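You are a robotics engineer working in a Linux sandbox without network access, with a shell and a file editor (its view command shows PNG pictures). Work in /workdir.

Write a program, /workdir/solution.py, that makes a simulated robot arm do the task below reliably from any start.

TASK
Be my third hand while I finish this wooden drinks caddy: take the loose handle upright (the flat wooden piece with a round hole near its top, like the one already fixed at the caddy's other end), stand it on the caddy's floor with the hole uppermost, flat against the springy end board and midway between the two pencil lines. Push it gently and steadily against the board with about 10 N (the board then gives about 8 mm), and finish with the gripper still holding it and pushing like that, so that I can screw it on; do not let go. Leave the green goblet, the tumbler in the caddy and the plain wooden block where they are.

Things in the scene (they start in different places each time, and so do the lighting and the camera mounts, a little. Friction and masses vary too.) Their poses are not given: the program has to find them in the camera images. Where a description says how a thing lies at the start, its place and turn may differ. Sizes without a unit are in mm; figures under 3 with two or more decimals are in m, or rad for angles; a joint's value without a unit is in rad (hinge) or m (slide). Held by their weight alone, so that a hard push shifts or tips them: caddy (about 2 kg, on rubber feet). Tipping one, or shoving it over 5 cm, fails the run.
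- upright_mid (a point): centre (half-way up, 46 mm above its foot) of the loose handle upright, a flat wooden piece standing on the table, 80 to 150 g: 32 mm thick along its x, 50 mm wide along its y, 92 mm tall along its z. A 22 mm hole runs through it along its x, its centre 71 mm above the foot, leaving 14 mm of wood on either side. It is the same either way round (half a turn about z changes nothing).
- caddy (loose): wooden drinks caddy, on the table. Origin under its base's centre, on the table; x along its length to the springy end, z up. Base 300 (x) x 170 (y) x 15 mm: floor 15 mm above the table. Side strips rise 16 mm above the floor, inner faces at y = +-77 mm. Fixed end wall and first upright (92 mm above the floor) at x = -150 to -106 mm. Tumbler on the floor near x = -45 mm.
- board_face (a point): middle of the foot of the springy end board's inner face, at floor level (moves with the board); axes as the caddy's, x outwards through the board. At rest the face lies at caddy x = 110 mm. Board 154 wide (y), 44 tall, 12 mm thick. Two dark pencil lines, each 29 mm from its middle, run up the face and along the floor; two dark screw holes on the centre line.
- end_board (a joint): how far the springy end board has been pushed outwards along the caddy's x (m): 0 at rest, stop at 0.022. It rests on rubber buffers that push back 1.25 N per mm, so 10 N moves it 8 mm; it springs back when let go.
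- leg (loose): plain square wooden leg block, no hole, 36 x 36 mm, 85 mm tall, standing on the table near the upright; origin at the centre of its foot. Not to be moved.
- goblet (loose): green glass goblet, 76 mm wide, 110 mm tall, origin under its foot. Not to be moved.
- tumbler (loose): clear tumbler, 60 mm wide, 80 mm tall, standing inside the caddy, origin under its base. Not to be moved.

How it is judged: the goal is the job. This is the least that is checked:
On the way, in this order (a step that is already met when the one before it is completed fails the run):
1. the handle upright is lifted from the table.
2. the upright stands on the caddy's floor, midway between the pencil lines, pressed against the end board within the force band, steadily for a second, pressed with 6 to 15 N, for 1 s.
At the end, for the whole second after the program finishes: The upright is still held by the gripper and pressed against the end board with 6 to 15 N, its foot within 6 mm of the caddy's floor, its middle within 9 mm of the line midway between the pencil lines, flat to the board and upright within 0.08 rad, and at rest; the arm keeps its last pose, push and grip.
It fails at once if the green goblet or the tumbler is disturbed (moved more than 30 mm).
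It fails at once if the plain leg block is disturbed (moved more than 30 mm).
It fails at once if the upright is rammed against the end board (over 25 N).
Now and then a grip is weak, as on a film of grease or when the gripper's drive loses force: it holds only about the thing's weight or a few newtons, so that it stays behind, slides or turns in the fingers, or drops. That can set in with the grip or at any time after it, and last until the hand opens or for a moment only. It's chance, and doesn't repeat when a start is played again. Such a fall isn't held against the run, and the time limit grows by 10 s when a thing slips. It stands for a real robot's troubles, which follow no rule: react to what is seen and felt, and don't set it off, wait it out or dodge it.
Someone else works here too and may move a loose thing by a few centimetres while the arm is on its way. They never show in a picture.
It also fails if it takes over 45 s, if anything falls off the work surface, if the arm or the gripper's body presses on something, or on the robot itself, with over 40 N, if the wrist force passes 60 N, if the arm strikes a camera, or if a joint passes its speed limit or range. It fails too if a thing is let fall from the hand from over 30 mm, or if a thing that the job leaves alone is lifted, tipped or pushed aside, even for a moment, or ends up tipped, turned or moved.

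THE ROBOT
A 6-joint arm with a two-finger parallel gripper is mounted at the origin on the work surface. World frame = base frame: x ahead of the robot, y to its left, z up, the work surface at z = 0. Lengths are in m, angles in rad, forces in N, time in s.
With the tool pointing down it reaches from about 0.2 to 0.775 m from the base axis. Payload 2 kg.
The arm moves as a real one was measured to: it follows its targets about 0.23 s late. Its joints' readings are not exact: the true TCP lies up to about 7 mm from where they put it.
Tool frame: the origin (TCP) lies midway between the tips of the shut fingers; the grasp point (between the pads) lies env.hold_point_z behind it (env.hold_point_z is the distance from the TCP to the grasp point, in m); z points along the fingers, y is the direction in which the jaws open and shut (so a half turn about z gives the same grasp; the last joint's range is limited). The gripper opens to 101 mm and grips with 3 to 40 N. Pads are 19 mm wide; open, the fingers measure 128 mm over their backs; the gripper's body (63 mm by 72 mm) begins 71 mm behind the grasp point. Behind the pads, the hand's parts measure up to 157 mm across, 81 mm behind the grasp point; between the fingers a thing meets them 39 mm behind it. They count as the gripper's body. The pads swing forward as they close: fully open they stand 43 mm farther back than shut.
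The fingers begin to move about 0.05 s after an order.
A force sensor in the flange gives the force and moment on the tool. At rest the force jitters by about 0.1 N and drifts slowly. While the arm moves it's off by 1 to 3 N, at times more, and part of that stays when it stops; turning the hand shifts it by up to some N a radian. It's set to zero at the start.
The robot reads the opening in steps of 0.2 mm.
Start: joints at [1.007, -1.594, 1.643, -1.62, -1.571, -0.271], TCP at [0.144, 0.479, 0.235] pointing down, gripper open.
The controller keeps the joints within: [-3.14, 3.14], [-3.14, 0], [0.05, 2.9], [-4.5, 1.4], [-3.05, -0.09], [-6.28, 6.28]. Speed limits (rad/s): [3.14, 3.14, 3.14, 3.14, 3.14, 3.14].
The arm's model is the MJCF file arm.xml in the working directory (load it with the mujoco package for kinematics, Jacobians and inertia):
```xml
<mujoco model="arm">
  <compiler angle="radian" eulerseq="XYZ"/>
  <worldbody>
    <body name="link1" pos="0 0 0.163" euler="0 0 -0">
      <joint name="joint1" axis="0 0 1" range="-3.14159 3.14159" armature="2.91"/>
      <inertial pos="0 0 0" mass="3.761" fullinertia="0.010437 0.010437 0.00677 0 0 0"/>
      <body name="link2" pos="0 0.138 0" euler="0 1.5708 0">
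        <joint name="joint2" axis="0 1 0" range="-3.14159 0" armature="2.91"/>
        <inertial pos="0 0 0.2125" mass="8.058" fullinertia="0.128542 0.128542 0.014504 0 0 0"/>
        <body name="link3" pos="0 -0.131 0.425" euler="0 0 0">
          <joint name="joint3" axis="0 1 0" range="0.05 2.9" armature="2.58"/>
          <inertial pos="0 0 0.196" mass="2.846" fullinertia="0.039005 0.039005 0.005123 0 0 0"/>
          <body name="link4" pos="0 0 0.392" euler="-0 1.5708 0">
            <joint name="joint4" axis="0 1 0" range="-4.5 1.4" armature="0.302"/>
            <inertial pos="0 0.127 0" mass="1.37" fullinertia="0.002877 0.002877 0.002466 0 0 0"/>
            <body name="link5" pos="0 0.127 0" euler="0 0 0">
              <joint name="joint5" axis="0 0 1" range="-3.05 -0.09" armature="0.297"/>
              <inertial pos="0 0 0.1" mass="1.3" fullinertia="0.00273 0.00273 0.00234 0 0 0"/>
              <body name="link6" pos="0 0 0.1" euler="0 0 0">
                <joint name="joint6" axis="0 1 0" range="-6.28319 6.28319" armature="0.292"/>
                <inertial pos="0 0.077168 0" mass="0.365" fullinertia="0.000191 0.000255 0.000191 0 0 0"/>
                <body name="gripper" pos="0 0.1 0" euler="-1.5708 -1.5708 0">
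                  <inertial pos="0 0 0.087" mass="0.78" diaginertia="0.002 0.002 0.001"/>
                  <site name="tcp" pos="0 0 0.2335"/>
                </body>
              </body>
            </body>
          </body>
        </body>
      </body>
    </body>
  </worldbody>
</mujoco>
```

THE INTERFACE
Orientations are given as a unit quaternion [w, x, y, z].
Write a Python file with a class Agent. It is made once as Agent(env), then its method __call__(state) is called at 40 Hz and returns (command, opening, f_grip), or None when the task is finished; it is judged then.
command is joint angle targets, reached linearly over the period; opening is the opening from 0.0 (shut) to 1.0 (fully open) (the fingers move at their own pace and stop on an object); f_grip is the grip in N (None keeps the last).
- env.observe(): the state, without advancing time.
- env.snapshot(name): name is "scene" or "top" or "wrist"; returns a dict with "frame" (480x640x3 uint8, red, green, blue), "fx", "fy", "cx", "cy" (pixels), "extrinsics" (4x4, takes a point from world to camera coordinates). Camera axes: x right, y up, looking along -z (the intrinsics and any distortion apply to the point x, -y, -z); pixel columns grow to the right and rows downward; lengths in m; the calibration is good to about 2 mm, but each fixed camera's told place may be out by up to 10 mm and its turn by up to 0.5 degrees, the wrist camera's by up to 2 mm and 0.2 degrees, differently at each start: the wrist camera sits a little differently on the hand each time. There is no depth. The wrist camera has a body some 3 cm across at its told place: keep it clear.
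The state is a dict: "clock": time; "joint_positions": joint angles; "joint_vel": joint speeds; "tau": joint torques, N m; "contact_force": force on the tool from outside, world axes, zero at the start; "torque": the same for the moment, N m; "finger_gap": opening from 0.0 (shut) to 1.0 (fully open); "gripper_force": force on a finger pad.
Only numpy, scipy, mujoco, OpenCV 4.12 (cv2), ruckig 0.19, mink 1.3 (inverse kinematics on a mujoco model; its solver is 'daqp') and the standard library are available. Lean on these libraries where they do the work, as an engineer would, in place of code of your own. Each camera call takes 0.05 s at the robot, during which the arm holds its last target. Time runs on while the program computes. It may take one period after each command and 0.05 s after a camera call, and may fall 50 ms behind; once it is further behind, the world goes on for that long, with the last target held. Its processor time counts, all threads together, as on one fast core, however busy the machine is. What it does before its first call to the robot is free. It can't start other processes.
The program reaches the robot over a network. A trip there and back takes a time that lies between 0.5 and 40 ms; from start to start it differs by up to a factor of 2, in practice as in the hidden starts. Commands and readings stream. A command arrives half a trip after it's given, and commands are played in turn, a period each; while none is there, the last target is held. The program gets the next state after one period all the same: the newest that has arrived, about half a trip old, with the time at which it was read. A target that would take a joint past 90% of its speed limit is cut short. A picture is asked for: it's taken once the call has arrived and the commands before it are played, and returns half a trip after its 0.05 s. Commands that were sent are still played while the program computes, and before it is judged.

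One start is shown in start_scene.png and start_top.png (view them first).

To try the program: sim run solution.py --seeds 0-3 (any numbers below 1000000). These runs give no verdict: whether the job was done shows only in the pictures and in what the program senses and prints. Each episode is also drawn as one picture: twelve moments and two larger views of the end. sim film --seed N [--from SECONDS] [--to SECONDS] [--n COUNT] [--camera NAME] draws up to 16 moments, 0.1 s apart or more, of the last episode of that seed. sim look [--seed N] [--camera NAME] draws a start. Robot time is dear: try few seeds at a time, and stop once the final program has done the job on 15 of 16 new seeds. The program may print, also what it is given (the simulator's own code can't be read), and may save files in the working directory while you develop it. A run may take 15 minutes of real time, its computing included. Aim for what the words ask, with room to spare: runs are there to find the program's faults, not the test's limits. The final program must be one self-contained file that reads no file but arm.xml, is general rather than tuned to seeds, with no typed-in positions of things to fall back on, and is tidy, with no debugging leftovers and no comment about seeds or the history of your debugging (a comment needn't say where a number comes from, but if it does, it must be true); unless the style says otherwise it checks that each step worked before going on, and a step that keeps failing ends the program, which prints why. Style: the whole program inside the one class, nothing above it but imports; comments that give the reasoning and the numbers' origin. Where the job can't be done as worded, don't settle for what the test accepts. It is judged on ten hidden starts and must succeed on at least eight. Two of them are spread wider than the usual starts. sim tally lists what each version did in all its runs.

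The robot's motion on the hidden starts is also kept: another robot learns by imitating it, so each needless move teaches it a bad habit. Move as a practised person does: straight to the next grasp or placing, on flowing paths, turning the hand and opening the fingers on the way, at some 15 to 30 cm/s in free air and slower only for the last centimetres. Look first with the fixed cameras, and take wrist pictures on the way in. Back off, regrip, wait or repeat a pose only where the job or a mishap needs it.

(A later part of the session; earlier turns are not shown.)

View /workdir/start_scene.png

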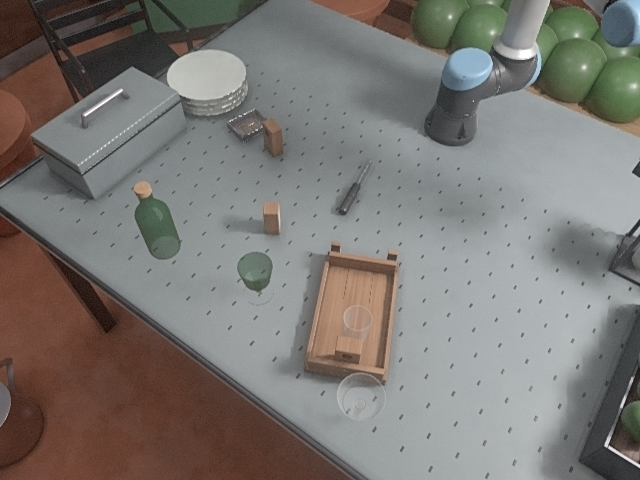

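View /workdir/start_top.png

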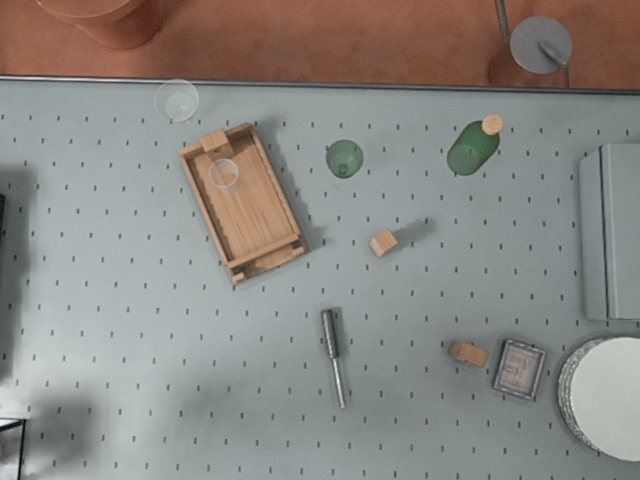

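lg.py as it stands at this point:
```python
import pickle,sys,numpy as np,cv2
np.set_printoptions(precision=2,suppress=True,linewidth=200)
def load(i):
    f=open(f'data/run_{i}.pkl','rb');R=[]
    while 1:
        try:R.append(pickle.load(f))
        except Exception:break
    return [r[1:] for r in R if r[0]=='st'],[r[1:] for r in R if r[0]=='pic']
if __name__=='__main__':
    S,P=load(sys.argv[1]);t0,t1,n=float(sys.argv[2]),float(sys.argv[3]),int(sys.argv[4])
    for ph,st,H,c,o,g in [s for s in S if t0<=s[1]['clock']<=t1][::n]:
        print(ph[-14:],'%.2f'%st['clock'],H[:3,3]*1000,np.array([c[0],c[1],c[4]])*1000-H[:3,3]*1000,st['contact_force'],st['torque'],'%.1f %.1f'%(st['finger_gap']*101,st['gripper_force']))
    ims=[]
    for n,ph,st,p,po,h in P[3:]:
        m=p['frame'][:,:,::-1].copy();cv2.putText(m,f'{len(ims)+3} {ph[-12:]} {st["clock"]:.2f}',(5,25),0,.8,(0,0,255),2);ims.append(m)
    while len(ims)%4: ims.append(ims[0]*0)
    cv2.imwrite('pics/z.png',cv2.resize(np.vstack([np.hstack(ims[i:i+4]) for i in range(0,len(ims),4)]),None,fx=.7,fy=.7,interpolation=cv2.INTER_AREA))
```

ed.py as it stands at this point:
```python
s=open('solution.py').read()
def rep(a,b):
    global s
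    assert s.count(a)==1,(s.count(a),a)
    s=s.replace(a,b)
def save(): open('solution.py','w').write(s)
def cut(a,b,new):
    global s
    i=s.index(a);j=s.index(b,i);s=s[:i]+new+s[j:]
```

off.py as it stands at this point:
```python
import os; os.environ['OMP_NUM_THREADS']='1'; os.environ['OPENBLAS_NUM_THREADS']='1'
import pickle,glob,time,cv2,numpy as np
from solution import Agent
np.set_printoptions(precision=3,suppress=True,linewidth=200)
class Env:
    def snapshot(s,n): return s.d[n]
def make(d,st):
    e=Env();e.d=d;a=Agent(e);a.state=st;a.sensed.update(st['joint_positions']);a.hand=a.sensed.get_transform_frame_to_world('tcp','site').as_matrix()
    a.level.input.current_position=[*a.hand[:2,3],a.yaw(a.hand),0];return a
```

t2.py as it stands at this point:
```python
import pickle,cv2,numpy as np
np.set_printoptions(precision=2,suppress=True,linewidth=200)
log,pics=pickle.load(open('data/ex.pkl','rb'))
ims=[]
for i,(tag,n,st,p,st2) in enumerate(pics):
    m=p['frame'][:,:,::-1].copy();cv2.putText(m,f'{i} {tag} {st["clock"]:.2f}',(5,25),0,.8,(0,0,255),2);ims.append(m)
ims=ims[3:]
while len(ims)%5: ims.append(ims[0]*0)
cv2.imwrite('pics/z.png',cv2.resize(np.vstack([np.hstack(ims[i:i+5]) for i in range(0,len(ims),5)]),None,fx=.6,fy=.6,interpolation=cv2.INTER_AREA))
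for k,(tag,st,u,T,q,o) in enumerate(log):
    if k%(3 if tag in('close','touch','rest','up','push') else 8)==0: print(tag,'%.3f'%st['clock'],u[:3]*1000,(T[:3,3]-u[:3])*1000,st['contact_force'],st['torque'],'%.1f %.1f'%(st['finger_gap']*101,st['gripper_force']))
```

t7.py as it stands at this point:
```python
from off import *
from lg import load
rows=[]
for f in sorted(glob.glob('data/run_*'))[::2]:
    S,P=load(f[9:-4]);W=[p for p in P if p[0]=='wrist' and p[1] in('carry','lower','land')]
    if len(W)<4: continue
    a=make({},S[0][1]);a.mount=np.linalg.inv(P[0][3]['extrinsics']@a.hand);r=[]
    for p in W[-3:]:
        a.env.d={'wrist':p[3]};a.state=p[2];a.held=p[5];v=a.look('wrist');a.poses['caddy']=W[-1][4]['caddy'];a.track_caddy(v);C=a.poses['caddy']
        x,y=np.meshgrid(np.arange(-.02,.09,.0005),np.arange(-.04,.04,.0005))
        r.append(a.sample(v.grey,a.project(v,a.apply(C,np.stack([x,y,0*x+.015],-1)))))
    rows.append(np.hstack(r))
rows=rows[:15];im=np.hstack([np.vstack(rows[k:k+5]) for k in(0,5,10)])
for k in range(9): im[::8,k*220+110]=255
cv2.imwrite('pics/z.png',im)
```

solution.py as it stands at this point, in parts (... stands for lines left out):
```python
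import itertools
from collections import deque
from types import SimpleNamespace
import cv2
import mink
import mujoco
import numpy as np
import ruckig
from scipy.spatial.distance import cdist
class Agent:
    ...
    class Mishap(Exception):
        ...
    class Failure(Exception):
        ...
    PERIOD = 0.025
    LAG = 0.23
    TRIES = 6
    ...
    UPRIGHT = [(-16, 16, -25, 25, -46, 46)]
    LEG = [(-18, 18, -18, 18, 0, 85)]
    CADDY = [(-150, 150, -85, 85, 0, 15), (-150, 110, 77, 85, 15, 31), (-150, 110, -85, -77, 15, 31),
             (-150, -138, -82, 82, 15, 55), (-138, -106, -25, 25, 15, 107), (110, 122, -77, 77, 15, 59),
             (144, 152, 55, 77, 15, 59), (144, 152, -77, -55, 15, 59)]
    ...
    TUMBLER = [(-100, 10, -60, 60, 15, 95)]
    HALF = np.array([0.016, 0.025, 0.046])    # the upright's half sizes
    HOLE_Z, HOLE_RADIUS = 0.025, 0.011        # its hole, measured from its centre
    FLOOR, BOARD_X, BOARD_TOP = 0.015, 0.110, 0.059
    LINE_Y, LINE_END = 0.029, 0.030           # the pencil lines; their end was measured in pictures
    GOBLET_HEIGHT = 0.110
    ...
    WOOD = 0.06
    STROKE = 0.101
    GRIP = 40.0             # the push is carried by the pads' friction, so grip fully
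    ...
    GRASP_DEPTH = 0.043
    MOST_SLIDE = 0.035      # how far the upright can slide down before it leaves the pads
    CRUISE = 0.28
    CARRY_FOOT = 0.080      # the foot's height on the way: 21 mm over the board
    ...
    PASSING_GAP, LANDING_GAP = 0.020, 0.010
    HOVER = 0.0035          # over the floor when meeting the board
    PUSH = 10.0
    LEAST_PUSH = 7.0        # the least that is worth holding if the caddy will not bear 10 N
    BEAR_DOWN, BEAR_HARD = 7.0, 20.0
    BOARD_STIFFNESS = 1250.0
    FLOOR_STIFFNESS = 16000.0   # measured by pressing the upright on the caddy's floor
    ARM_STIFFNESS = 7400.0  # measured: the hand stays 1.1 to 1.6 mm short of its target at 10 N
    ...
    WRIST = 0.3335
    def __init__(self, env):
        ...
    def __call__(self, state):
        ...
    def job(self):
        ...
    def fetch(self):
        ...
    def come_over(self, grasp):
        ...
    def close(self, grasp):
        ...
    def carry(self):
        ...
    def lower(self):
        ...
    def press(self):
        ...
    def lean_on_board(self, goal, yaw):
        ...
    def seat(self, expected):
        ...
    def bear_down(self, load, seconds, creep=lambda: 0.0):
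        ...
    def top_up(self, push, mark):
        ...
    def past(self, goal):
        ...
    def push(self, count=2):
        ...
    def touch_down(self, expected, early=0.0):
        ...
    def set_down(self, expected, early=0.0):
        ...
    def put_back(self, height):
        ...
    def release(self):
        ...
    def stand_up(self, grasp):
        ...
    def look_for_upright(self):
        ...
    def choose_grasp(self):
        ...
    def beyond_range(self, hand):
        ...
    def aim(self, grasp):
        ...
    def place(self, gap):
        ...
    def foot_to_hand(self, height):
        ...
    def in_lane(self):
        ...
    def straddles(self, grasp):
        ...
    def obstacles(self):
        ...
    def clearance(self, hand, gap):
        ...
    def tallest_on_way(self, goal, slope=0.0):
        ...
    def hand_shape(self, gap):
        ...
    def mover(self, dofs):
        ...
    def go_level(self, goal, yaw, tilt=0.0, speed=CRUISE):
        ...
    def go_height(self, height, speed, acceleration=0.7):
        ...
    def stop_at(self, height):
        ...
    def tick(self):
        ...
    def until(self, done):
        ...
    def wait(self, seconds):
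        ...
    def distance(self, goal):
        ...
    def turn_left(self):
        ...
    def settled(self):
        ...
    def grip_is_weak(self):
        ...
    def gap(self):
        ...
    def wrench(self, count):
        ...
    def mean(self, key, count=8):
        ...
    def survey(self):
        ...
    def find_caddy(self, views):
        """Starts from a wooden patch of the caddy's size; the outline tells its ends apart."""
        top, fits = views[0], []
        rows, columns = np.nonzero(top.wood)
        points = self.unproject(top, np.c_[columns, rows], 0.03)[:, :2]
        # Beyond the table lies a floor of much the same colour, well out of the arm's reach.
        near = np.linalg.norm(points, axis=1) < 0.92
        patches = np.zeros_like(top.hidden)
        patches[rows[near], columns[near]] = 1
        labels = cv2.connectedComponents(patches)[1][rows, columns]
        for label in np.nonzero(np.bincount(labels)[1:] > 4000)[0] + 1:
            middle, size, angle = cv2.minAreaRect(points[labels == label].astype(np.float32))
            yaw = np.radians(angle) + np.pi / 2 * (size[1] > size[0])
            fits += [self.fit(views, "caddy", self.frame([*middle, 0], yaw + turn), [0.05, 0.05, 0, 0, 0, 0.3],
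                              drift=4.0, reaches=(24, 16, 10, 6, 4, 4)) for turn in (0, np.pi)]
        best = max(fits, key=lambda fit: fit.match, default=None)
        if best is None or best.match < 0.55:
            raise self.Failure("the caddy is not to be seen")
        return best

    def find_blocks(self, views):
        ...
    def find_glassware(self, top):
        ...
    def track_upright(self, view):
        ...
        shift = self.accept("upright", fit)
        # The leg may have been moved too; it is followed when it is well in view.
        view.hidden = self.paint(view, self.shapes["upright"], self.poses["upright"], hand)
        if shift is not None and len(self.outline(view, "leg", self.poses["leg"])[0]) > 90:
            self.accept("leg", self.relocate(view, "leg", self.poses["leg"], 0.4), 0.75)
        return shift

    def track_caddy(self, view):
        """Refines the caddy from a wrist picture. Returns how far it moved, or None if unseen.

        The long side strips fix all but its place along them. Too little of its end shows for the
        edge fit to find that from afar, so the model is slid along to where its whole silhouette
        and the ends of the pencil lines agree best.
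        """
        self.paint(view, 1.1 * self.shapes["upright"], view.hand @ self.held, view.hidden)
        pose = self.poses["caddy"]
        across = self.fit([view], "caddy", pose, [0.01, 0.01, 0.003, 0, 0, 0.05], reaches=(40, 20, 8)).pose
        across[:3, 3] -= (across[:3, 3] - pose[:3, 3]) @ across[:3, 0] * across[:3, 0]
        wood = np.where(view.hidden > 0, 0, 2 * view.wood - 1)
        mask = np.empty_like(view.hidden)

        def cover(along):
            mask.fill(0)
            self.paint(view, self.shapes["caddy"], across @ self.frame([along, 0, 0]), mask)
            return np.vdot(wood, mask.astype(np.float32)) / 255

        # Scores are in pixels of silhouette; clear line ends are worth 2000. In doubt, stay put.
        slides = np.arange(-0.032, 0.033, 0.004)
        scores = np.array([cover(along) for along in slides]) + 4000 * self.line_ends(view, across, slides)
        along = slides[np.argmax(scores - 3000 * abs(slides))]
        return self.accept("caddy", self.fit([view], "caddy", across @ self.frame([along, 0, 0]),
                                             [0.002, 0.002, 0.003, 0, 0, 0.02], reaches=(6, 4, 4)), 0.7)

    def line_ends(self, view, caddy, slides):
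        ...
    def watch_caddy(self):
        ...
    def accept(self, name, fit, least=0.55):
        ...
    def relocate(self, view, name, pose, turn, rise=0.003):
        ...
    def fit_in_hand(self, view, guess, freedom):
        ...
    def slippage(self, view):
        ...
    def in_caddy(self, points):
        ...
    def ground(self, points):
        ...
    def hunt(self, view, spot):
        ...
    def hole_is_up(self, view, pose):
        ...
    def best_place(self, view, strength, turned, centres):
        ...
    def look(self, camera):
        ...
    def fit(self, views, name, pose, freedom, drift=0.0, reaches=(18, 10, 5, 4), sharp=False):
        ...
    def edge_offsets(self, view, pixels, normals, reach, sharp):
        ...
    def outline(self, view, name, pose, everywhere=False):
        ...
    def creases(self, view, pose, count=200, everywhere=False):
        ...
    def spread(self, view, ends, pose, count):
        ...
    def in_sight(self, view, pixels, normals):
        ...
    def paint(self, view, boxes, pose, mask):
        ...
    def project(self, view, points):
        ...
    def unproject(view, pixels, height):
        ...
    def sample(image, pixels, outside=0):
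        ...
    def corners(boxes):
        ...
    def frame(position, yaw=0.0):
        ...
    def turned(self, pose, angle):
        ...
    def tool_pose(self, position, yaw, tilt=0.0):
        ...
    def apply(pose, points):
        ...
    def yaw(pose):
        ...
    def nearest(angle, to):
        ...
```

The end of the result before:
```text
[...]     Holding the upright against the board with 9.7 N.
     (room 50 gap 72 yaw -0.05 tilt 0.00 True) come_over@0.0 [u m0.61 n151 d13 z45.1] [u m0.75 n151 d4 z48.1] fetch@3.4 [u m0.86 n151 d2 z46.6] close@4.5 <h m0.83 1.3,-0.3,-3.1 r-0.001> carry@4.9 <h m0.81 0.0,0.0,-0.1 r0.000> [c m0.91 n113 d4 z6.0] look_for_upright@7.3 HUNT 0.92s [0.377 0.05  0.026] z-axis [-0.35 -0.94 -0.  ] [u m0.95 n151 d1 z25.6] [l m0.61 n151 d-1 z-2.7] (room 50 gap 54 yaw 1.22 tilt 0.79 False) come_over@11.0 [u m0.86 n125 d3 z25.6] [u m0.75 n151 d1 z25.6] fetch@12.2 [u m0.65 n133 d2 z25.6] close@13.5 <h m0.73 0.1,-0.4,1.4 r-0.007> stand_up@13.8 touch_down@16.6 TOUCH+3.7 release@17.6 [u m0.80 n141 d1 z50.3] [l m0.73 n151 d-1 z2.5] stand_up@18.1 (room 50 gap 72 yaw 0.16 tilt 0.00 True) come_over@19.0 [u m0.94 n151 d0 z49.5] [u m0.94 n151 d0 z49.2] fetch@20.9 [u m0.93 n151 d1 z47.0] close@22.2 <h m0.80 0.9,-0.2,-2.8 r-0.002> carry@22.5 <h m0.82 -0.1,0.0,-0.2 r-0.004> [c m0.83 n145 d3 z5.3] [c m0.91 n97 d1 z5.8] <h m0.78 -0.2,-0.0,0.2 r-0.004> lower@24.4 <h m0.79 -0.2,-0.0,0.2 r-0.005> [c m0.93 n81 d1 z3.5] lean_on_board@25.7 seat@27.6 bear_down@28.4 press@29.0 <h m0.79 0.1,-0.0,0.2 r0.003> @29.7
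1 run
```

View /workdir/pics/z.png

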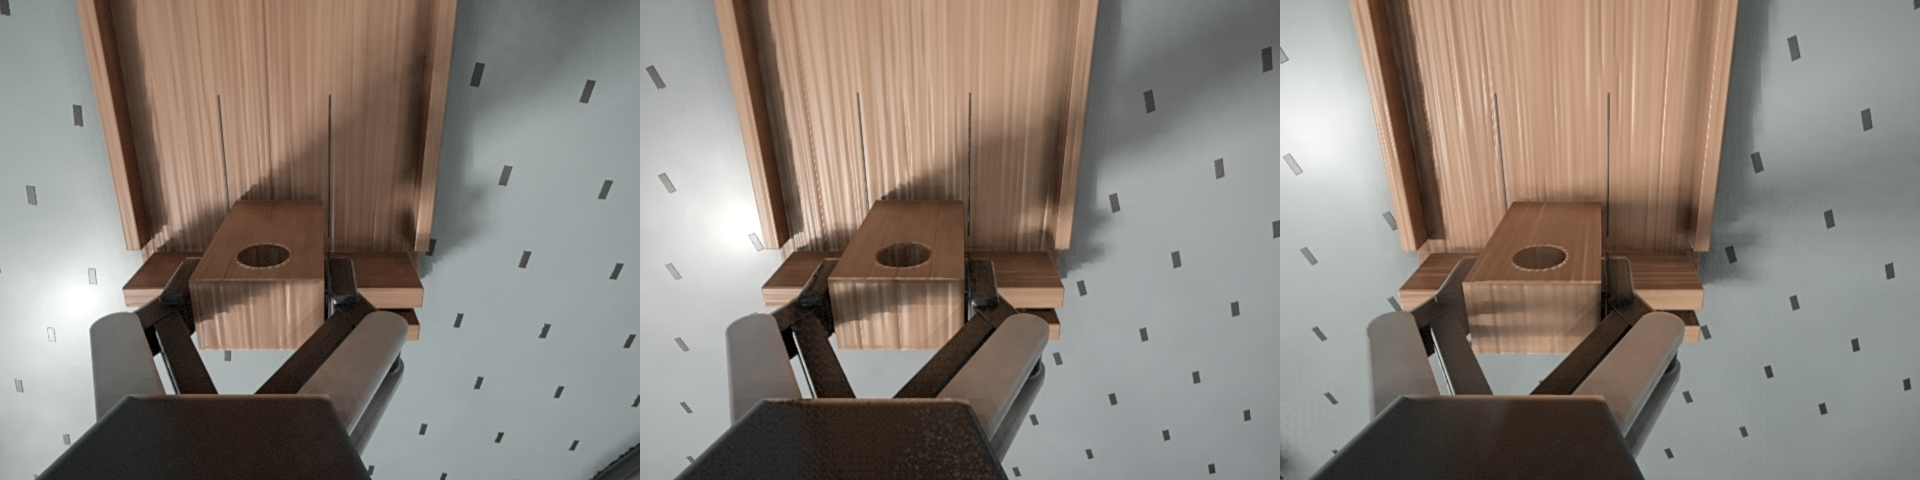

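```bash
cd /workdir; cat > sp.py <<'E'
from lg import *
ids=sys.argv[1:];im=np.full((330*len(ids),1800,3),255,np.uint8)
for r,i in enumerate(ids):
    S,P=load(i);t=np.array([s[1]['clock'] for s in S]);X=np.array([s[2][:3,3] for s in S]);y0=r*330+320
    v=np.linalg.norm(np.diff(X,axis=0),axis=1)/np.maximum(np.diff(t),1e-3)
    for f in range(0,31,5): cv2.line(im,(0,y0-f*10),(1200,y0-f*10),(220,220,220));cv2.putText(im,str(f),(0,y0-f*10),0,.4,(0,0,0))
    cv2.polylines(im,[np.c_[t[1:]*100,y0-v*1000].astype(np.int32)],False,(200,0,0))
    for p in P: cv2.circle(im,(int(p[2]['clock']*100),y0),3,(0,0,255),-1)
    cv2.polylines(im,[np.c_[1600-X[:,1]*700,y0-X[:,2]*1200].astype(np.int32)],False,(0,120,0))
cv2.imwrite('pics/z.png',im)
E
python sp.py 295081085 293241668 375293806; sed -n 1,420p solution.py
```

View /workdir/pics/z.png

```text
import itertools
from collections import deque
from types import SimpleNamespace

import cv2
import mink
import mujoco
import numpy as np
import ruckig
from scipy.spatial.distance import cdist


class Agent:
    """Stands the loose upright in the caddy and holds it against the springy board with 10 N.

    Things are found by fitting box models to their edges in the pictures: first in the two fixed
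    cameras, then on the way in with the wrist camera, which shares the hand's position error and
    so cancels it. The upright is gripped from above across its width. That keeps the pads off the
    hole and off the board, and the jaws centre it. The floor and the board are found by touch.

    The job is a generator that yields once per control period. It only sets goals; __call__ turns
    them into smooth joint targets, so a goal can be changed in flight without stopping.
    """

    class Mishap(Exception):
        """A step did not work, but the job can be taken up again."""

    class Failure(Exception):
        """The job cannot go on."""

    PERIOD = 0.025
    LAG = 0.23
    TRIES = 6

    # Shapes as boxes (x0, x1, y0, y1, z0, z1) in mm, from the task's description. The upright's
    # origin is its centre. The fixed wall's height, the strips' ends and the two buffer posts are
    # not described; they were matched to the pictures.
    UPRIGHT = [(-16, 16, -25, 25, -46, 46)]
    LEG = [(-18, 18, -18, 18, 0, 85)]
    CADDY = [(-150, 150, -85, 85, 0, 15), (-150, 110, 77, 85, 15, 31), (-150, 110, -85, -77, 15, 31),
             (-150, -138, -82, 82, 15, 55), (-138, -106, -25, 25, 15, 107), (110, 122, -77, 77, 15, 59),
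             (144, 152, 55, 77, 15, 59), (144, 152, -77, -55, 15, 59)]
    # The clear tumbler is not looked for: this box is its described place with 25 mm to spare.
    TUMBLER = [(-100, 10, -60, 60, 15, 95)]
    HALF = np.array([0.016, 0.025, 0.046])    # the upright's half sizes
    HOLE_Z, HOLE_RADIUS = 0.025, 0.011        # its hole, measured from its centre
    FLOOR, BOARD_X, BOARD_TOP = 0.015, 0.110, 0.059
    LINE_Y, LINE_END = 0.029, 0.030           # the pencil lines; their end was measured in pictures
    GOBLET_HEIGHT = 0.110
    # (red - blue) / brightness measures about 0.14 on the wood and -0.015 on the table.
    WOOD = 0.06

    STROKE = 0.101
    GRIP = 40.0             # the push is carried by the pads' friction, so grip fully
    # The palm meets a thing 54 mm behind the TCP; this leaves 11 mm over the upright's top while
    # keeping the pads low, near the line of the push.
    GRASP_DEPTH = 0.043
    MOST_SLIDE = 0.035      # how far the upright can slide down before it leaves the pads
    CRUISE = 0.28
    CARRY_FOOT = 0.080      # the foot's height on the way: 21 mm over the board
    # The upright's distance from the board while passing its top edge, and on reaching the floor.
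    PASSING_GAP, LANDING_GAP = 0.020, 0.010

    HOVER = 0.0035          # over the floor when meeting the board
    PUSH = 10.0
    LEAST_PUSH = 7.0        # the least that is worth holding if the caddy will not bear 10 N
    BEAR_DOWN, BEAR_HARD = 7.0, 20.0
    BOARD_STIFFNESS = 1250.0
    FLOOR_STIFFNESS = 16000.0   # measured by pressing the upright on the caddy's floor
    ARM_STIFFNESS = 7400.0  # measured: the hand stays 1.1 to 1.6 mm short of its target at 10 N
    # The last joint's origin lies this far behind the TCP; the moment readings match a pivot there.
    WRIST = 0.3335

    def __init__(self, env):
        cv2.setNumThreads(1)
        self.env = env
        self.shapes = {name: self.corners(boxes) for name, boxes in
                       dict(upright=self.UPRIGHT, leg=self.LEG, caddy=self.CADDY, tumbler=self.TUMBLER).items()}
        model = mujoco.MjModel.from_xml_path("arm.xml")
        self.sensed, self.commanded = mink.Configuration(model), mink.Configuration(model)
        self.ik_task = mink.FrameTask("tcp", "site", position_cost=1.0, orientation_cost=0.3)
        self.ik_limits = [mink.ConfigurationLimit(model)]
        # Level motion (x, y, yaw, tilt) and height run apart, so that one can flow into the other.
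        self.level, self.height = self.mover(4), self.mover(1)
        self.opening = 1.0
        self.state = self.hand = None     # the latest readings, and the hand pose they give
        self.recent = deque(maxlen=8)     # the last 0.2 s of readings
        self.mount = None                 # the wrist camera in the tool frame
        self.poses = {}                   # where the caddy, the leg and the upright are
        self.caddy_in_scene = None        # the caddy as the scene camera last saw it
        self.scene_centre = None          # that camera's corrected picture centre
        self.scene_to_arm = np.eye(4)     # from its view of the caddy to the wrist camera's
        self.table = 0.0                  # the table's height as the arm's readings have it
        self.glassware = None             # (x, y, top) samples of the green glass things
        self.held = None                  # the upright in the tool frame, while it is gripped
        self.held_gap = self.held_force = 0.0
        self.was_lost = False             # once it has been, it may be any way up
        self.unloaded = None              # force and moment when the hand last touched nothing
        self.steps = self.job()

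    def __call__(self, state):
        first = self.state is None
        self.state = state
        self.recent.append(state)
        self.sensed.update(state["joint_positions"])
        self.hand = self.sensed.get_transform_frame_to_world("tcp", "site").as_matrix()
        if first:
            self.commanded.update(state["joint_positions"])
            for mover, start in ((self.level, [*self.hand[:2, 3], self.yaw(self.hand), 0.0]),
                                 (self.height, [self.hand[2, 3]])):
                mover.input.current_position = mover.input.target_position = start
        try:
            next(self.steps)
        except StopIteration:
            return None
        except self.Failure as why:
            print(f"Giving up: {why}.")
            return None
        for mover in (self.level, self.height):
            mover.planner.update(mover.input, mover.output)
            mover.output.pass_to_input(mover.input)
        x, y, yaw, tilt = self.level.input.current_position
        target = self.tool_pose([x, y, self.height.input.current_position[0]], yaw, tilt)
        self.ik_task.set_target(mink.SE3.from_matrix(target))
        for _ in range(2):
            step = mink.solve_ik(self.commanded, [self.ik_task], 1.0, "daqp", damping=1e-5, limits=self.ik_limits)
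            self.commanded.integrate_inplace(step, 1.0)
        return self.commanded.q.copy(), self.opening, self.GRIP

    # ------------------------------------------------------------------ the job

    def job(self):
        self.survey()
        for _ in range(self.TRIES):
            try:
                grasp = yield from self.fetch()
                if not grasp.final:
                    yield from self.stand_up(grasp)
                    continue
                if not self.in_lane():
                    yield from self.carry()
                    yield from self.lower()
                yield from self.press()
                return
            except self.Mishap as why:
                print(f"{self.state['clock']:.1f} s: {why}; taking it up again.")
                if self.poses["upright"] is None:
                    yield from self.look_for_upright()
        raise self.Failure(f"the upright was not in place after {self.TRIES} grasps")

    def fetch(self):
        """Goes to the upright, correcting from wrist pictures on the way in, and grips it."""
        grasp = self.choose_grasp()
        self.opening = grasp.gap / self.STROKE
        if not self.straddles(grasp):
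            grasp = yield from self.come_over(grasp)
            self.go_height(self.aim(grasp)[2], 0.15)
            # One more picture while there is still room to pull up before the tips reach the top.
            yield from self.until(lambda: self.hand[2, 3] < self.aim(grasp)[2] + 0.060)
            if (self.track_upright(self.look("wrist")) or 0.0) > 0.008:
                self.go_height(self.aim(grasp)[2] + 0.09, 0.2, 2.0)
                yield from self.until(self.settled)
                raise self.Mishap("the upright is no longer under the hand")
        *goal, yaw = self.aim(grasp)
        self.go_level(goal, yaw, grasp.tilt)
        self.go_height(goal[2], 0.15)
        free = self.mean("contact_force")[2]
        # 12 N is well above the sensor's error in motion.
        blocked = lambda: self.state["contact_force"][2] - free > 12
        yield from self.until(lambda: blocked() or np.linalg.norm(self.hand[:3, 3] - goal) < 0.002)
        if blocked():
            self.go_height(goal[2] + 0.09, 0.2, 3.0)
            yield from self.until(self.settled)
            raise self.Mishap("the fingers came down on something")
        yield from self.close(grasp)
        return grasp

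    def come_over(self, grasp):
        """Brings the hand over the upright, already sinking, until a picture confirms the aim."""
        *goal, yaw = self.aim(grasp)
        over = max(goal[2] + 0.11, self.tallest_on_way(goal) + 0.035)
        if self.hand[2, 3] < over - 0.02:
            self.go_height(over, 0.2)
            yield from self.until(lambda: self.hand[2, 3] > over - 0.045)
        else:
            # Lose the spare height evenly along the way.
            slope = (self.hand[2, 3] - over) / max(self.distance(goal) - 0.1, 0.05)
            self.go_height(over, np.clip(slope * self.CRUISE, 0.02, 0.15))
        for near in (0.11, 0.035, 0.02, 0.01, 0.01):
            self.go_level(goal, yaw, grasp.tilt)
            yield from self.until(lambda: self.distance(goal) < near and self.turn_left() < 3 * near + 0.1)
            shift = self.track_upright(self.look("wrist"))
            if shift is not None and shift > 0.02:
                grasp = self.choose_grasp()
                self.opening = grasp.gap / self.STROKE
            *goal, yaw = self.aim(grasp)
            if shift is not None:
                self.go_height(max(goal[2] + 0.06, self.GOBLET_HEIGHT), 0.12)
                if near < 0.1 and shift < 0.008:
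                    self.go_level(goal, yaw, grasp.tilt)
                    return grasp
        self.poses["upright"] = None
        raise self.Mishap("the wrist camera does not find the upright")

    def close(self, grasp):
        """Grips, checks the width that was caught, and notes how the upright sits in the hand."""
        self.unloaded = self.wrench(4)
        self.opening = 0.0
        yield from self.tick()
        self.watch_caddy()
        yield from self.wait(0.1)
        yield from self.until(lambda: abs(self.recent[-3]["finger_gap"] - self.state["finger_gap"]) < 0.003)
        if abs(self.gap() - grasp.width) > 0.004:
            caught, self.opening, self.poses["upright"] = self.gap(), grasp.gap / self.STROKE, None
            yield from self.wait(0.6)
            raise self.Mishap(f"the fingers closed to {caught * 1000:.0f} mm")
        # The pads have squared the upright up and centred it; the picture adds the rest.
        guess = np.linalg.inv(self.hand) @ self.poses["upright"]
        guess[:3, :3], guess[1, 3] = grasp.inside[:3, :3], 0.0
        self.held_gap = self.gap()
        if grasp.final and not self.in_caddy(self.hand[:3, 3]):
            self.table = self.poses["upright"][2, 3] - self.HALF[2]
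        self.held_force = min(self.state["gripper_force"], self.GRIP + 1)
        view = self.look("wrist")
        self.held = self.fit_in_hand(view, guess, [0.003, 0.002, 0.002, 0.003, 0.01, 0.003]).pose
        if self.was_lost and grasp.final and not self.hole_is_up(view, view.hand @ self.held):
            raise self.Failure("the upright has come to stand on its head")

    def carry(self):
        """Lifts the upright, checks that it came along, and takes it over its place in the caddy."""
        start = self.hand[2, 3]
        *goal, yaw = self.place(self.PASSING_GAP)
        over = self.foot_to_hand(max(self.CARRY_FOOT, self.tallest_on_way(goal) + 0.02))
        self.go_height(over, 0.2)
        yield from self.until(lambda: self.hand[2, 3] > start + 0.010 or self.grip_is_weak())
        if self.grip_is_weak():
            yield from self.put_back(start)
            raise self.Mishap("the grip went weak at the lift")
        if self.slippage(self.look("wrist")):
            yield from self.put_back(start)
            raise self.Mishap("the upright slipped as it was lifted")
        # Set off at once unless something stands close by; the foot climbs at least 1 in 2.5.
        clear = self.foot_to_hand(self.tallest_on_way(goal, slope=0.4))
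        yield from self.until(lambda: self.height.input.current_position[0] > min(clear, over - 0.001))
        for near in (0.11, 0.04, 0.015, 0.01, 0.01):
            self.go_level(goal, yaw)
            yield from self.until(lambda: self.distance(goal) < near and self.turn_left() < 3 * near + 0.05)
            last = near < 0.1 and not self.watch_caddy()
            view = self.look("wrist")
            shift = self.track_caddy(view)
            *goal, yaw = self.place(self.PASSING_GAP)
            if last and shift is not None and shift < 0.008:
                self.go_level(goal, yaw)
                self.scene_to_arm = self.poses["caddy"] @ np.linalg.inv(self.caddy_in_scene)
                if early := self.slippage(view):
                    yield from self.until(lambda: self.distance(goal) < 0.004)
                    yield from self.set_down(goal[2], early)
                    raise self.Mishap("the upright slipped on the way")
                return
        raise self.Failure("the wrist camera does not find the caddy")

    def lower(self):
        """Lowers the upright into the caddy, correcting from one more picture on the way."""
        self.go_height(self.place(self.PASSING_GAP)[2] + self.HOVER, 0.15)
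        yield from self.until(lambda: self.hand[2, 3] < self.place(self.PASSING_GAP)[2] + 0.045)
        view = self.look("wrist")
        early = self.slippage(view)
        self.track_caddy(view)
        *goal, yaw = self.place(self.LANDING_GAP)
        self.go_level(goal, yaw)
        self.go_height(goal[2] + self.HOVER, 0.15)
        if early:
            yield from self.set_down(goal[2], early)
            raise self.Mishap("the upright slipped on the way down")
        yield from self.until(lambda: self.hand[2, 3] < goal[2] + self.HOVER + 0.008)
        self.unloaded = self.wrench(4)

    def press(self):
        """Pushes the upright against the board, stands it on the floor and checks that it stays so."""
        *goal, yaw = self.place(0.0)
        # After a new grip in the caddy the upright first has to come off the floor.
        self.go_height(goal[2] + self.HOVER, 0.1)
        yield from self.until(lambda: self.hand[2, 3] > goal[2] + self.HOVER - 0.0015)
        contact, push = yield from self.lean_on_board(goal, yaw)
        mark = self.hand[:3, 3].copy()
        if push is not None and (yield from self.seat(goal[2])):
            # Keep some weight on it, or the caddy may yet slide.
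            if push > 0.9 * self.PUSH:
                yield from self.bear_down(self.BEAR_DOWN, 0.6)
            else:
                push = yield from self.top_up(push, mark)
            # With the seating this makes a second and a half in which it must stay put, by feel and
            # then by sight. Friction on the floor now hides some of the board's push from the hand.
            done = self.state["clock"] + 0.7
            astray = lambda: self.grip_is_weak() or self.push() < push - 3.0
            yield from self.until(lambda: astray() or self.state["clock"] > done)
            if not astray() and not self.slippage(self.look("wrist")):
                print(f"Holding the upright against the board with {push:.1f} N.")
                return
        # Ease off first, or the board would flick the upright over when the fingers open.
        back = min(self.past(goal), (contact or 0.0) - 0.002)
        self.go_level(goal + back * self.poses["caddy"][:3, 0], yaw, speed=0.05)
        self.go_height(self.hand[2, 3], 0.02)
        yield from self.until(self.settled)
        yield from self.set_down(goal[2])
        raise self.Mishap("the grip did not carry the push")

    def lean_on_board(self, goal, yaw):
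        """Advances until the board pushes back with 10 N. Returns where it was met, and the push.

        Pushed level, the caddy was measured to slide at as little as 8 N. So the upright meets the
        board just above the floor and sinks as it pushes: its rubbing on the board then weighs the
        caddy down, and no floor friction is mistaken for the board's push.
        """
        contact, wanted, peak, trim = None, self.PUSH, 0.0, 0.0
        for _ in range(int(5 / self.PERIOD)):
            push = self.push()
            # Where the board's face rests, judging by how hard it pushes back now.
            face = self.past(goal) - push / self.BOARD_STIFFNESS
            if contact is None and push > 2.0 and face > -0.008:
                contact = face
            # If that face seems to run away from the hand, the fingers are sliding.
            if face > (0.008 if contact is None else contact + 0.006) or self.grip_is_weak() or push > 1.5 * self.PUSH:
                break
            # A sliding caddy shows as a drop of 1.5 to 2 N. Pushing on would only shove it along.
            peak = max(peak, push)
            if push < peak - 0.9 and peak > self.LEAST_PUSH:
                wanted, peak, trim = max(min(wanted, peak - 0.5), self.LEAST_PUSH), 0.0, 0.0
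                print(f"The caddy gives way; pushing with {wanted:.1f} N instead.")
            if contact is not None and abs(wanted - push) < 0.3 and push > self.push(8) - 0.1:
                return contact, push
            if abs(wanted - push) < 1.0:
                trim += (wanted - push) * self.PERIOD
            ahead = face + (wanted + trim) / self.BOARD_STIFFNESS + wanted / self.ARM_STIFFNESS
            self.go_level(goal + ahead * self.poses["caddy"][:3, 0], yaw, speed=0.02)
            if self.past(goal) > -0.004:
                self.go_height(goal[2] + (0.0015 if wanted == self.PUSH else 0.0007), 0.0025)
            yield from self.tick()
        return contact, None

    def seat(self, expected):
        """Slides the upright down the board until the floor carries it. Says whether it was felt."""
        load = lambda: (self.wrench(2) - self.unloaded)[2]
        astray = lambda: self.grip_is_weak() or self.hand[2, 3] < expected - 0.004
        speed = 0.004
        self.go_height(expected - 0.006, speed)
        # Rubbing on the board measured about 2.5 N; twice that is the floor.
        yield from self.until(lambda: load() > 5.0 or astray())
        if astray():
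            return False
        self.stop_at(self.height.input.current_position[0] + speed * self.LAG)
        yield from self.wait(0.25)
        return True

    def bear_down(self, load, seconds, creep=lambda: 0.0):
        """Brings the weight put on the floor to a load, while creeping along the caddy at some speed."""
        for _ in range(round(seconds / self.PERIOD)):
            # The error is taken out in half a second, twice the arm's lag.
            excess = (self.wrench(2) - self.unloaded)[2] - load
            self.stop_at(self.height.input.current_position[0] + 2.0 * excess / self.FLOOR_STIFFNESS * self.PERIOD)
            *goal, yaw, _ = self.level.input.target_position
            self.go_level(goal + creep() * self.PERIOD * self.poses["caddy"][:2, 0], yaw, speed=0.02)
            if self.grip_is_weak():
                return
            yield from self.tick()

    def top_up(self, push, mark):
        """Makes up a push that the caddy would not bear, and returns what it has come to.

        The upright's foot slips on the floor (friction measured near 0.2) sooner than the caddy does
        on the table (0.4), so each newton of weight allows 0.2 N more push. With the floor's friction
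        in the force reading, the push is now judged by how far the board has given since the mark.
        """
        board = lambda: push + self.past(mark) * self.BOARD_STIFFNESS
        yield from self.bear_down(self.BEAR_HARD, 0.7)
        yield from self.bear_down(self.BEAR_HARD, 1.6, lambda: 2.0 * (self.PUSH - board()) / self.BOARD_STIFFNESS)
        return board()

    def past(self, goal):
        """How far the hand is beyond a point, along the caddy."""
        return (self.hand[:3, 3] - goal) @ self.poses["caddy"][:3, 0]

    def push(self, count=2):
        """The force along the caddy with which the board pushes back.

        It is taken from the moment about the wrist, a third of a metre away, which measured some
        ten times less noisy than the force reading. The board bears at its top edge.
        """
        lever = self.WRIST + self.hand[2, 3] - self.poses["caddy"][2, 3] - self.BOARD_TOP
        return (self.wrench(count) - self.unloaded)[3:] @ self.poses["caddy"][:3, 1] / lever

    # ------------------------------------------------------------------ putting things right

    def touch_down(self, expected, early=0.0):
        """Sinks until the foot touches, which may be this much early. Says whether it was felt."""
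        start = expected + early + 0.0015
        self.go_height(min(start, self.height.input.current_position[0]), 0.15, 2.0 if early else 0.7)
        yield from self.wait(0.3 if early else 0.0)
        yield from self.until(lambda: self.hand[2, 3] < start + 0.010)
        # The arm runs on for some 0.1 s after contact, which at 6 mm/s makes about 10 N.
        self.go_height(expected - 0.007, 0.014 if early else 0.006)
        free = self.mean("contact_force")[2]
        for _ in range(int(6 / self.PERIOD)):
            load = self.mean("contact_force", 2)[2] - free
            # Trust a small load only where the ground can be: braking upsets the reading.
            if load > (2.0 if self.hand[2, 3] < start + 0.002 else 6.0):
                self.stop_at(self.hand[2, 3])
                return True
            # A weak grip slides before it feels the ground.
            if self.hand[2, 3] < expected - (0.0 if self.grip_is_weak() else 0.005):
                break
            free += 0.05 * load
            yield from self.tick()
        return False

    def set_down(self, expected, early=0.0):
        yield from self.touch_down(expected, early)
        yield from self.release()

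    def put_back(self, height):
```

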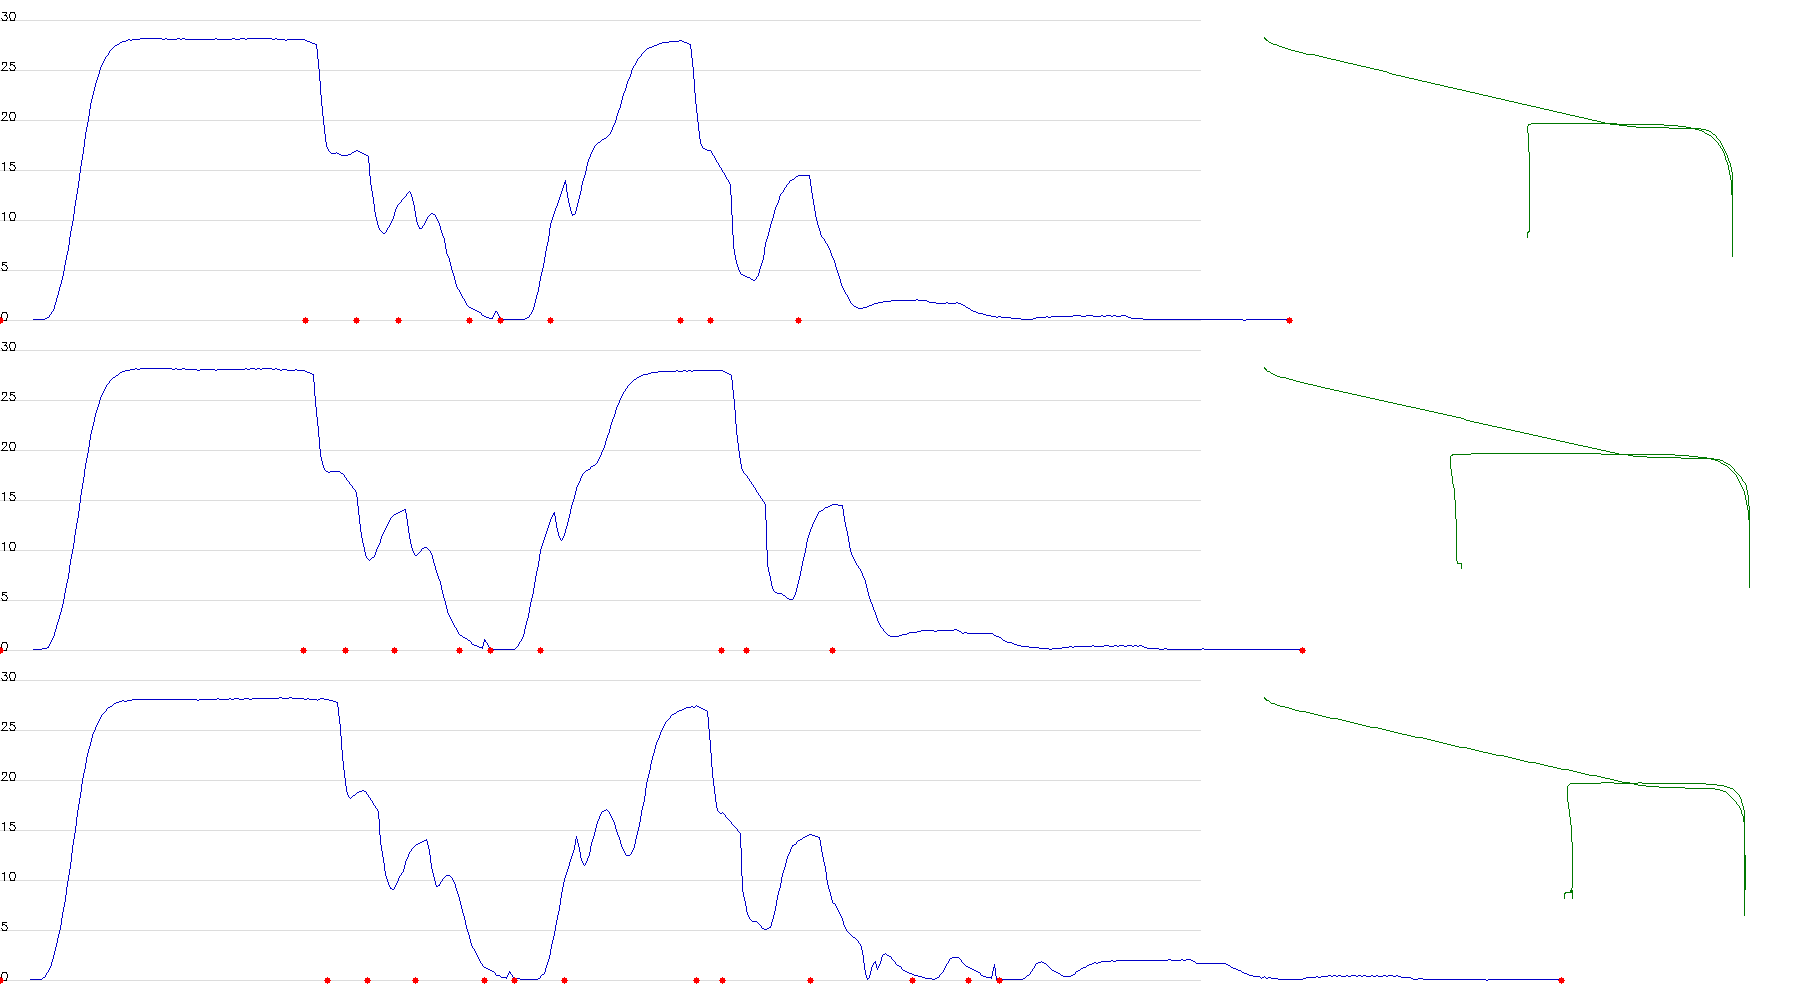

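```bash
cd /workdir; python - <<'E'
from ed import *
rep('''            # A sliding caddy shows as a drop of 1.5 to 2 N. Pushing on would only shove it along.
            peak = max(peak, push)
            if push < peak - 0.9 and peak > self.LEAST_PUSH:
                wanted, peak, trim = max(min(wanted, peak - 0.5), self.LEAST_PUSH), 0.0, 0.0
                print(f"The caddy gives way; pushing with {wanted:.1f} N instead.")
            if contact is not None and abs(wanted - push) < 0.3 and push > self.push(8) - 0.1:
''','''            # A sliding caddy shows as a drop of 1.5 to 2 N. Pushing on would only shove it along,
            # so stop short of that peak and leave the rest to top_up().
            rising = push > self.push(6) - 0.05
            if rising:
                peak = max(peak, push)
            elif push < peak - 0.9 and peak > self.LEAST_SLIP:
                print(f"The caddy slides at {peak:.1f} N.")
                wanted, peak, trim = min(wanted, peak - 0.5), 0.0, 0.0
            if contact is not None and rising and abs(wanted - push) < 0.3:
''')
rep("    LEAST_PUSH = 7.0        # the least that is worth holding if the caddy will not bear 10 N\n","    LEAST_SLIP = 6.0        # what gives way under less than this is the grip, not the caddy\n")
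rep("    BEAR_DOWN, BEAR_HARD = 7.0, 20.0\n","    # Weight put on the floor: as a rule, and where the caddy would slide under the push.\n    BEAR_DOWN, BEAR_HARD = 7.0, 20.0\n")
rep("    FLOOR_STIFFNESS = 16000.0   # measured","    FLOOR_STIFFNESS = 16e3  # measured")
rep("    ARM_STIFFNESS = 7400.0  #","    ARM_STIFFNESS = 7400.0  #")
rep("self.hand[2, 3] < expected - 0.004\n        speed = 0.004\n        self.go_height(expected - 0.006, speed)","self.hand[2, 3] < expected - 0.006\n        speed = 0.004\n        self.go_height(expected - 0.008, speed)")
rep('''            shift = self.track_upright(self.look("wrist"))
            if shift is not None and shift > 0.02:
                grasp = self.choose_grasp()
                self.opening = grasp.gap / self.STROKE
            *goal, yaw = self.aim(grasp)
            if shift is not None:
                self.go_height(max(goal[2] + 0.06, self.GOBLET_HEIGHT), 0.12)
                if near < 0.1 and shift < 0.008:
                    self.go_level(goal, yaw, grasp.tilt)
                    return grasp
''','''            before = dict(self.poses)
            shift = self.track_upright(self.look("wrist"))
            if shift is None:
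                continue
            if not self.aligned:
                self.align_neighbours(before)
            grasp = self.choose_grasp()
            self.opening = grasp.gap / self.STROKE
            *goal, yaw = self.aim(grasp)
            self.go_level(goal, yaw, grasp.tilt)
            self.go_height(max(goal[2] + 0.06, self.GOBLET_HEIGHT), 0.12)
            if near < 0.1 and shift < 0.008 and self.turn_left() < 0.3:
                return grasp
''')
rep('''    def track_caddy(''','''    def align_neighbours(self, before):
        """Carries the wrist camera's first correction over to the neighbours that it did not see.

        The fixed cameras were measured to be up to 2 cm out; a larger shift is a thing being moved.
        """
        seen = [name for name in ("upright", "leg") if self.poses[name] is not before[name]]
        error = min((self.poses[name][:2, 3] - before[name][:2, 3] for name in seen), key=np.linalg.norm)
        if np.linalg.norm(error) < 0.022:
            self.glassware[:, :2] += error
            if "leg" not in seen:
                self.poses["leg"] = self.frame([*error, 0]) @ self.poses["leg"]
        self.aligned = True

    def track_caddy(''')
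rep('''        self.held = None                  #''','''        self.aligned = False              # whether these have had the wrist camera's correction
        self.held = None                  #''')
cut('''        top, fits = views[0], []''','''            middle, size''','''        top, fits = views[0], []
        rows, columns = np.nonzero(top.wood)
        # Beyond the table lies a floor of much the same colour, well out of the arm's reach.
        near = np.linalg.norm(self.unproject(top, np.c_[columns, rows], 0.03)[:, :2], axis=1) < 0.92
        patches = np.zeros_like(top.hidden)
        patches[rows[near], columns[near]] = 1
        # Fill the tumbler's hole, then cut off anything as narrow as a block that touches the caddy.
        outlines = lambda: cv2.findContours(patches, cv2.RETR_EXTERNAL, cv2.CHAIN_APPROX_SIMPLE)[0]
        cv2.fillPoly(patches, outlines(), 1)
        patches = cv2.morphologyEx(patches, cv2.MORPH_OPEN, cv2.getStructuringElement(cv2.MORPH_ELLIPSE, (37, 37)))
        for outline in outlines():
            points = self.unproject(top, outline[:, 0], 0.03)[:, :2]
''')
rep("points[labels == label].astype","points.astype")
save()
E
cat > t10.py <<'E'
from off import *
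from lg import load
for f in sorted(glob.glob('data/run_*')):
    S,P=load(f[9:-4]);a=make({p[0]:p[3] for p in P[:3]},S[0][1]);t=time.time();a.survey();t=time.time()-t
    print('%.1f/%.1f'%tuple(np.linalg.norm(a.poses[n][:3,3]-P[3][4][n][:3,3])*1000 for n in('caddy','upright')),end=' ')
print(t)
rng=np.random.default_rng(0);bad=0;a.level.input.target_position=a.level.input.current_position
for k in range(300000):
    if rng.random()<.3:
        sc=10**rng.uniform(-7,-.5);c=np.array(a.level.input.target_position)
        a.go_level(c[:2]*(1-sc*.3)+rng.normal(size=2)*sc,c[2]+rng.normal()*sc*rng.integers(2),rng.choice([0,0,0,0,0,0,.7]) if sc>.1 else c[3],rng.choice([.02,.05,.28]))
        a.go_height(a.height.input.target_position[0]*(1-sc)+rng.normal()*sc,rng.choice([.0025,.02,.15]),rng.choice([.7,2.5]))
    for m in(a.level,a.height):
        try: m.planner.update(m.input,m.output);m.output.pass_to_input(m.input)
        except Exception as e:
            bad+=1
            if bad<3: print(type(e),str(e)[:500])
print('ruckig errors',bad)
E
python t10.py
```

```text
1.3/1.4 2.5/2.6 0.3/0.3 0.9/0.8 0.4/0.4 0.6/0.7 0.1/0.1 0.8/0.7 0.0/0.0 0.0/0.0 1.8/2.0 1.7/1.5 1.8/2.0 0.0/0.0 1.8/2.0 0.0/0.0 0.4/0.4 0.0/0.0 0.3/0.3 1.7/2.3 1.2/1.1 0.9/0.9 0.4/0.4 0.0/0.0 1.2/1.1 1.7/2.3 0.9/0.8 1.7/1.7 3.4/3.6 0.0/0.0 1.7/1.7 3.4/3.6 0.9/0.9 0.9/0.9 0.2/0.2 0.7/0.7 0.2/0.2 0.7/0.7 3.4/3.6 0.13040494918823242
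ruckig errors 0
```

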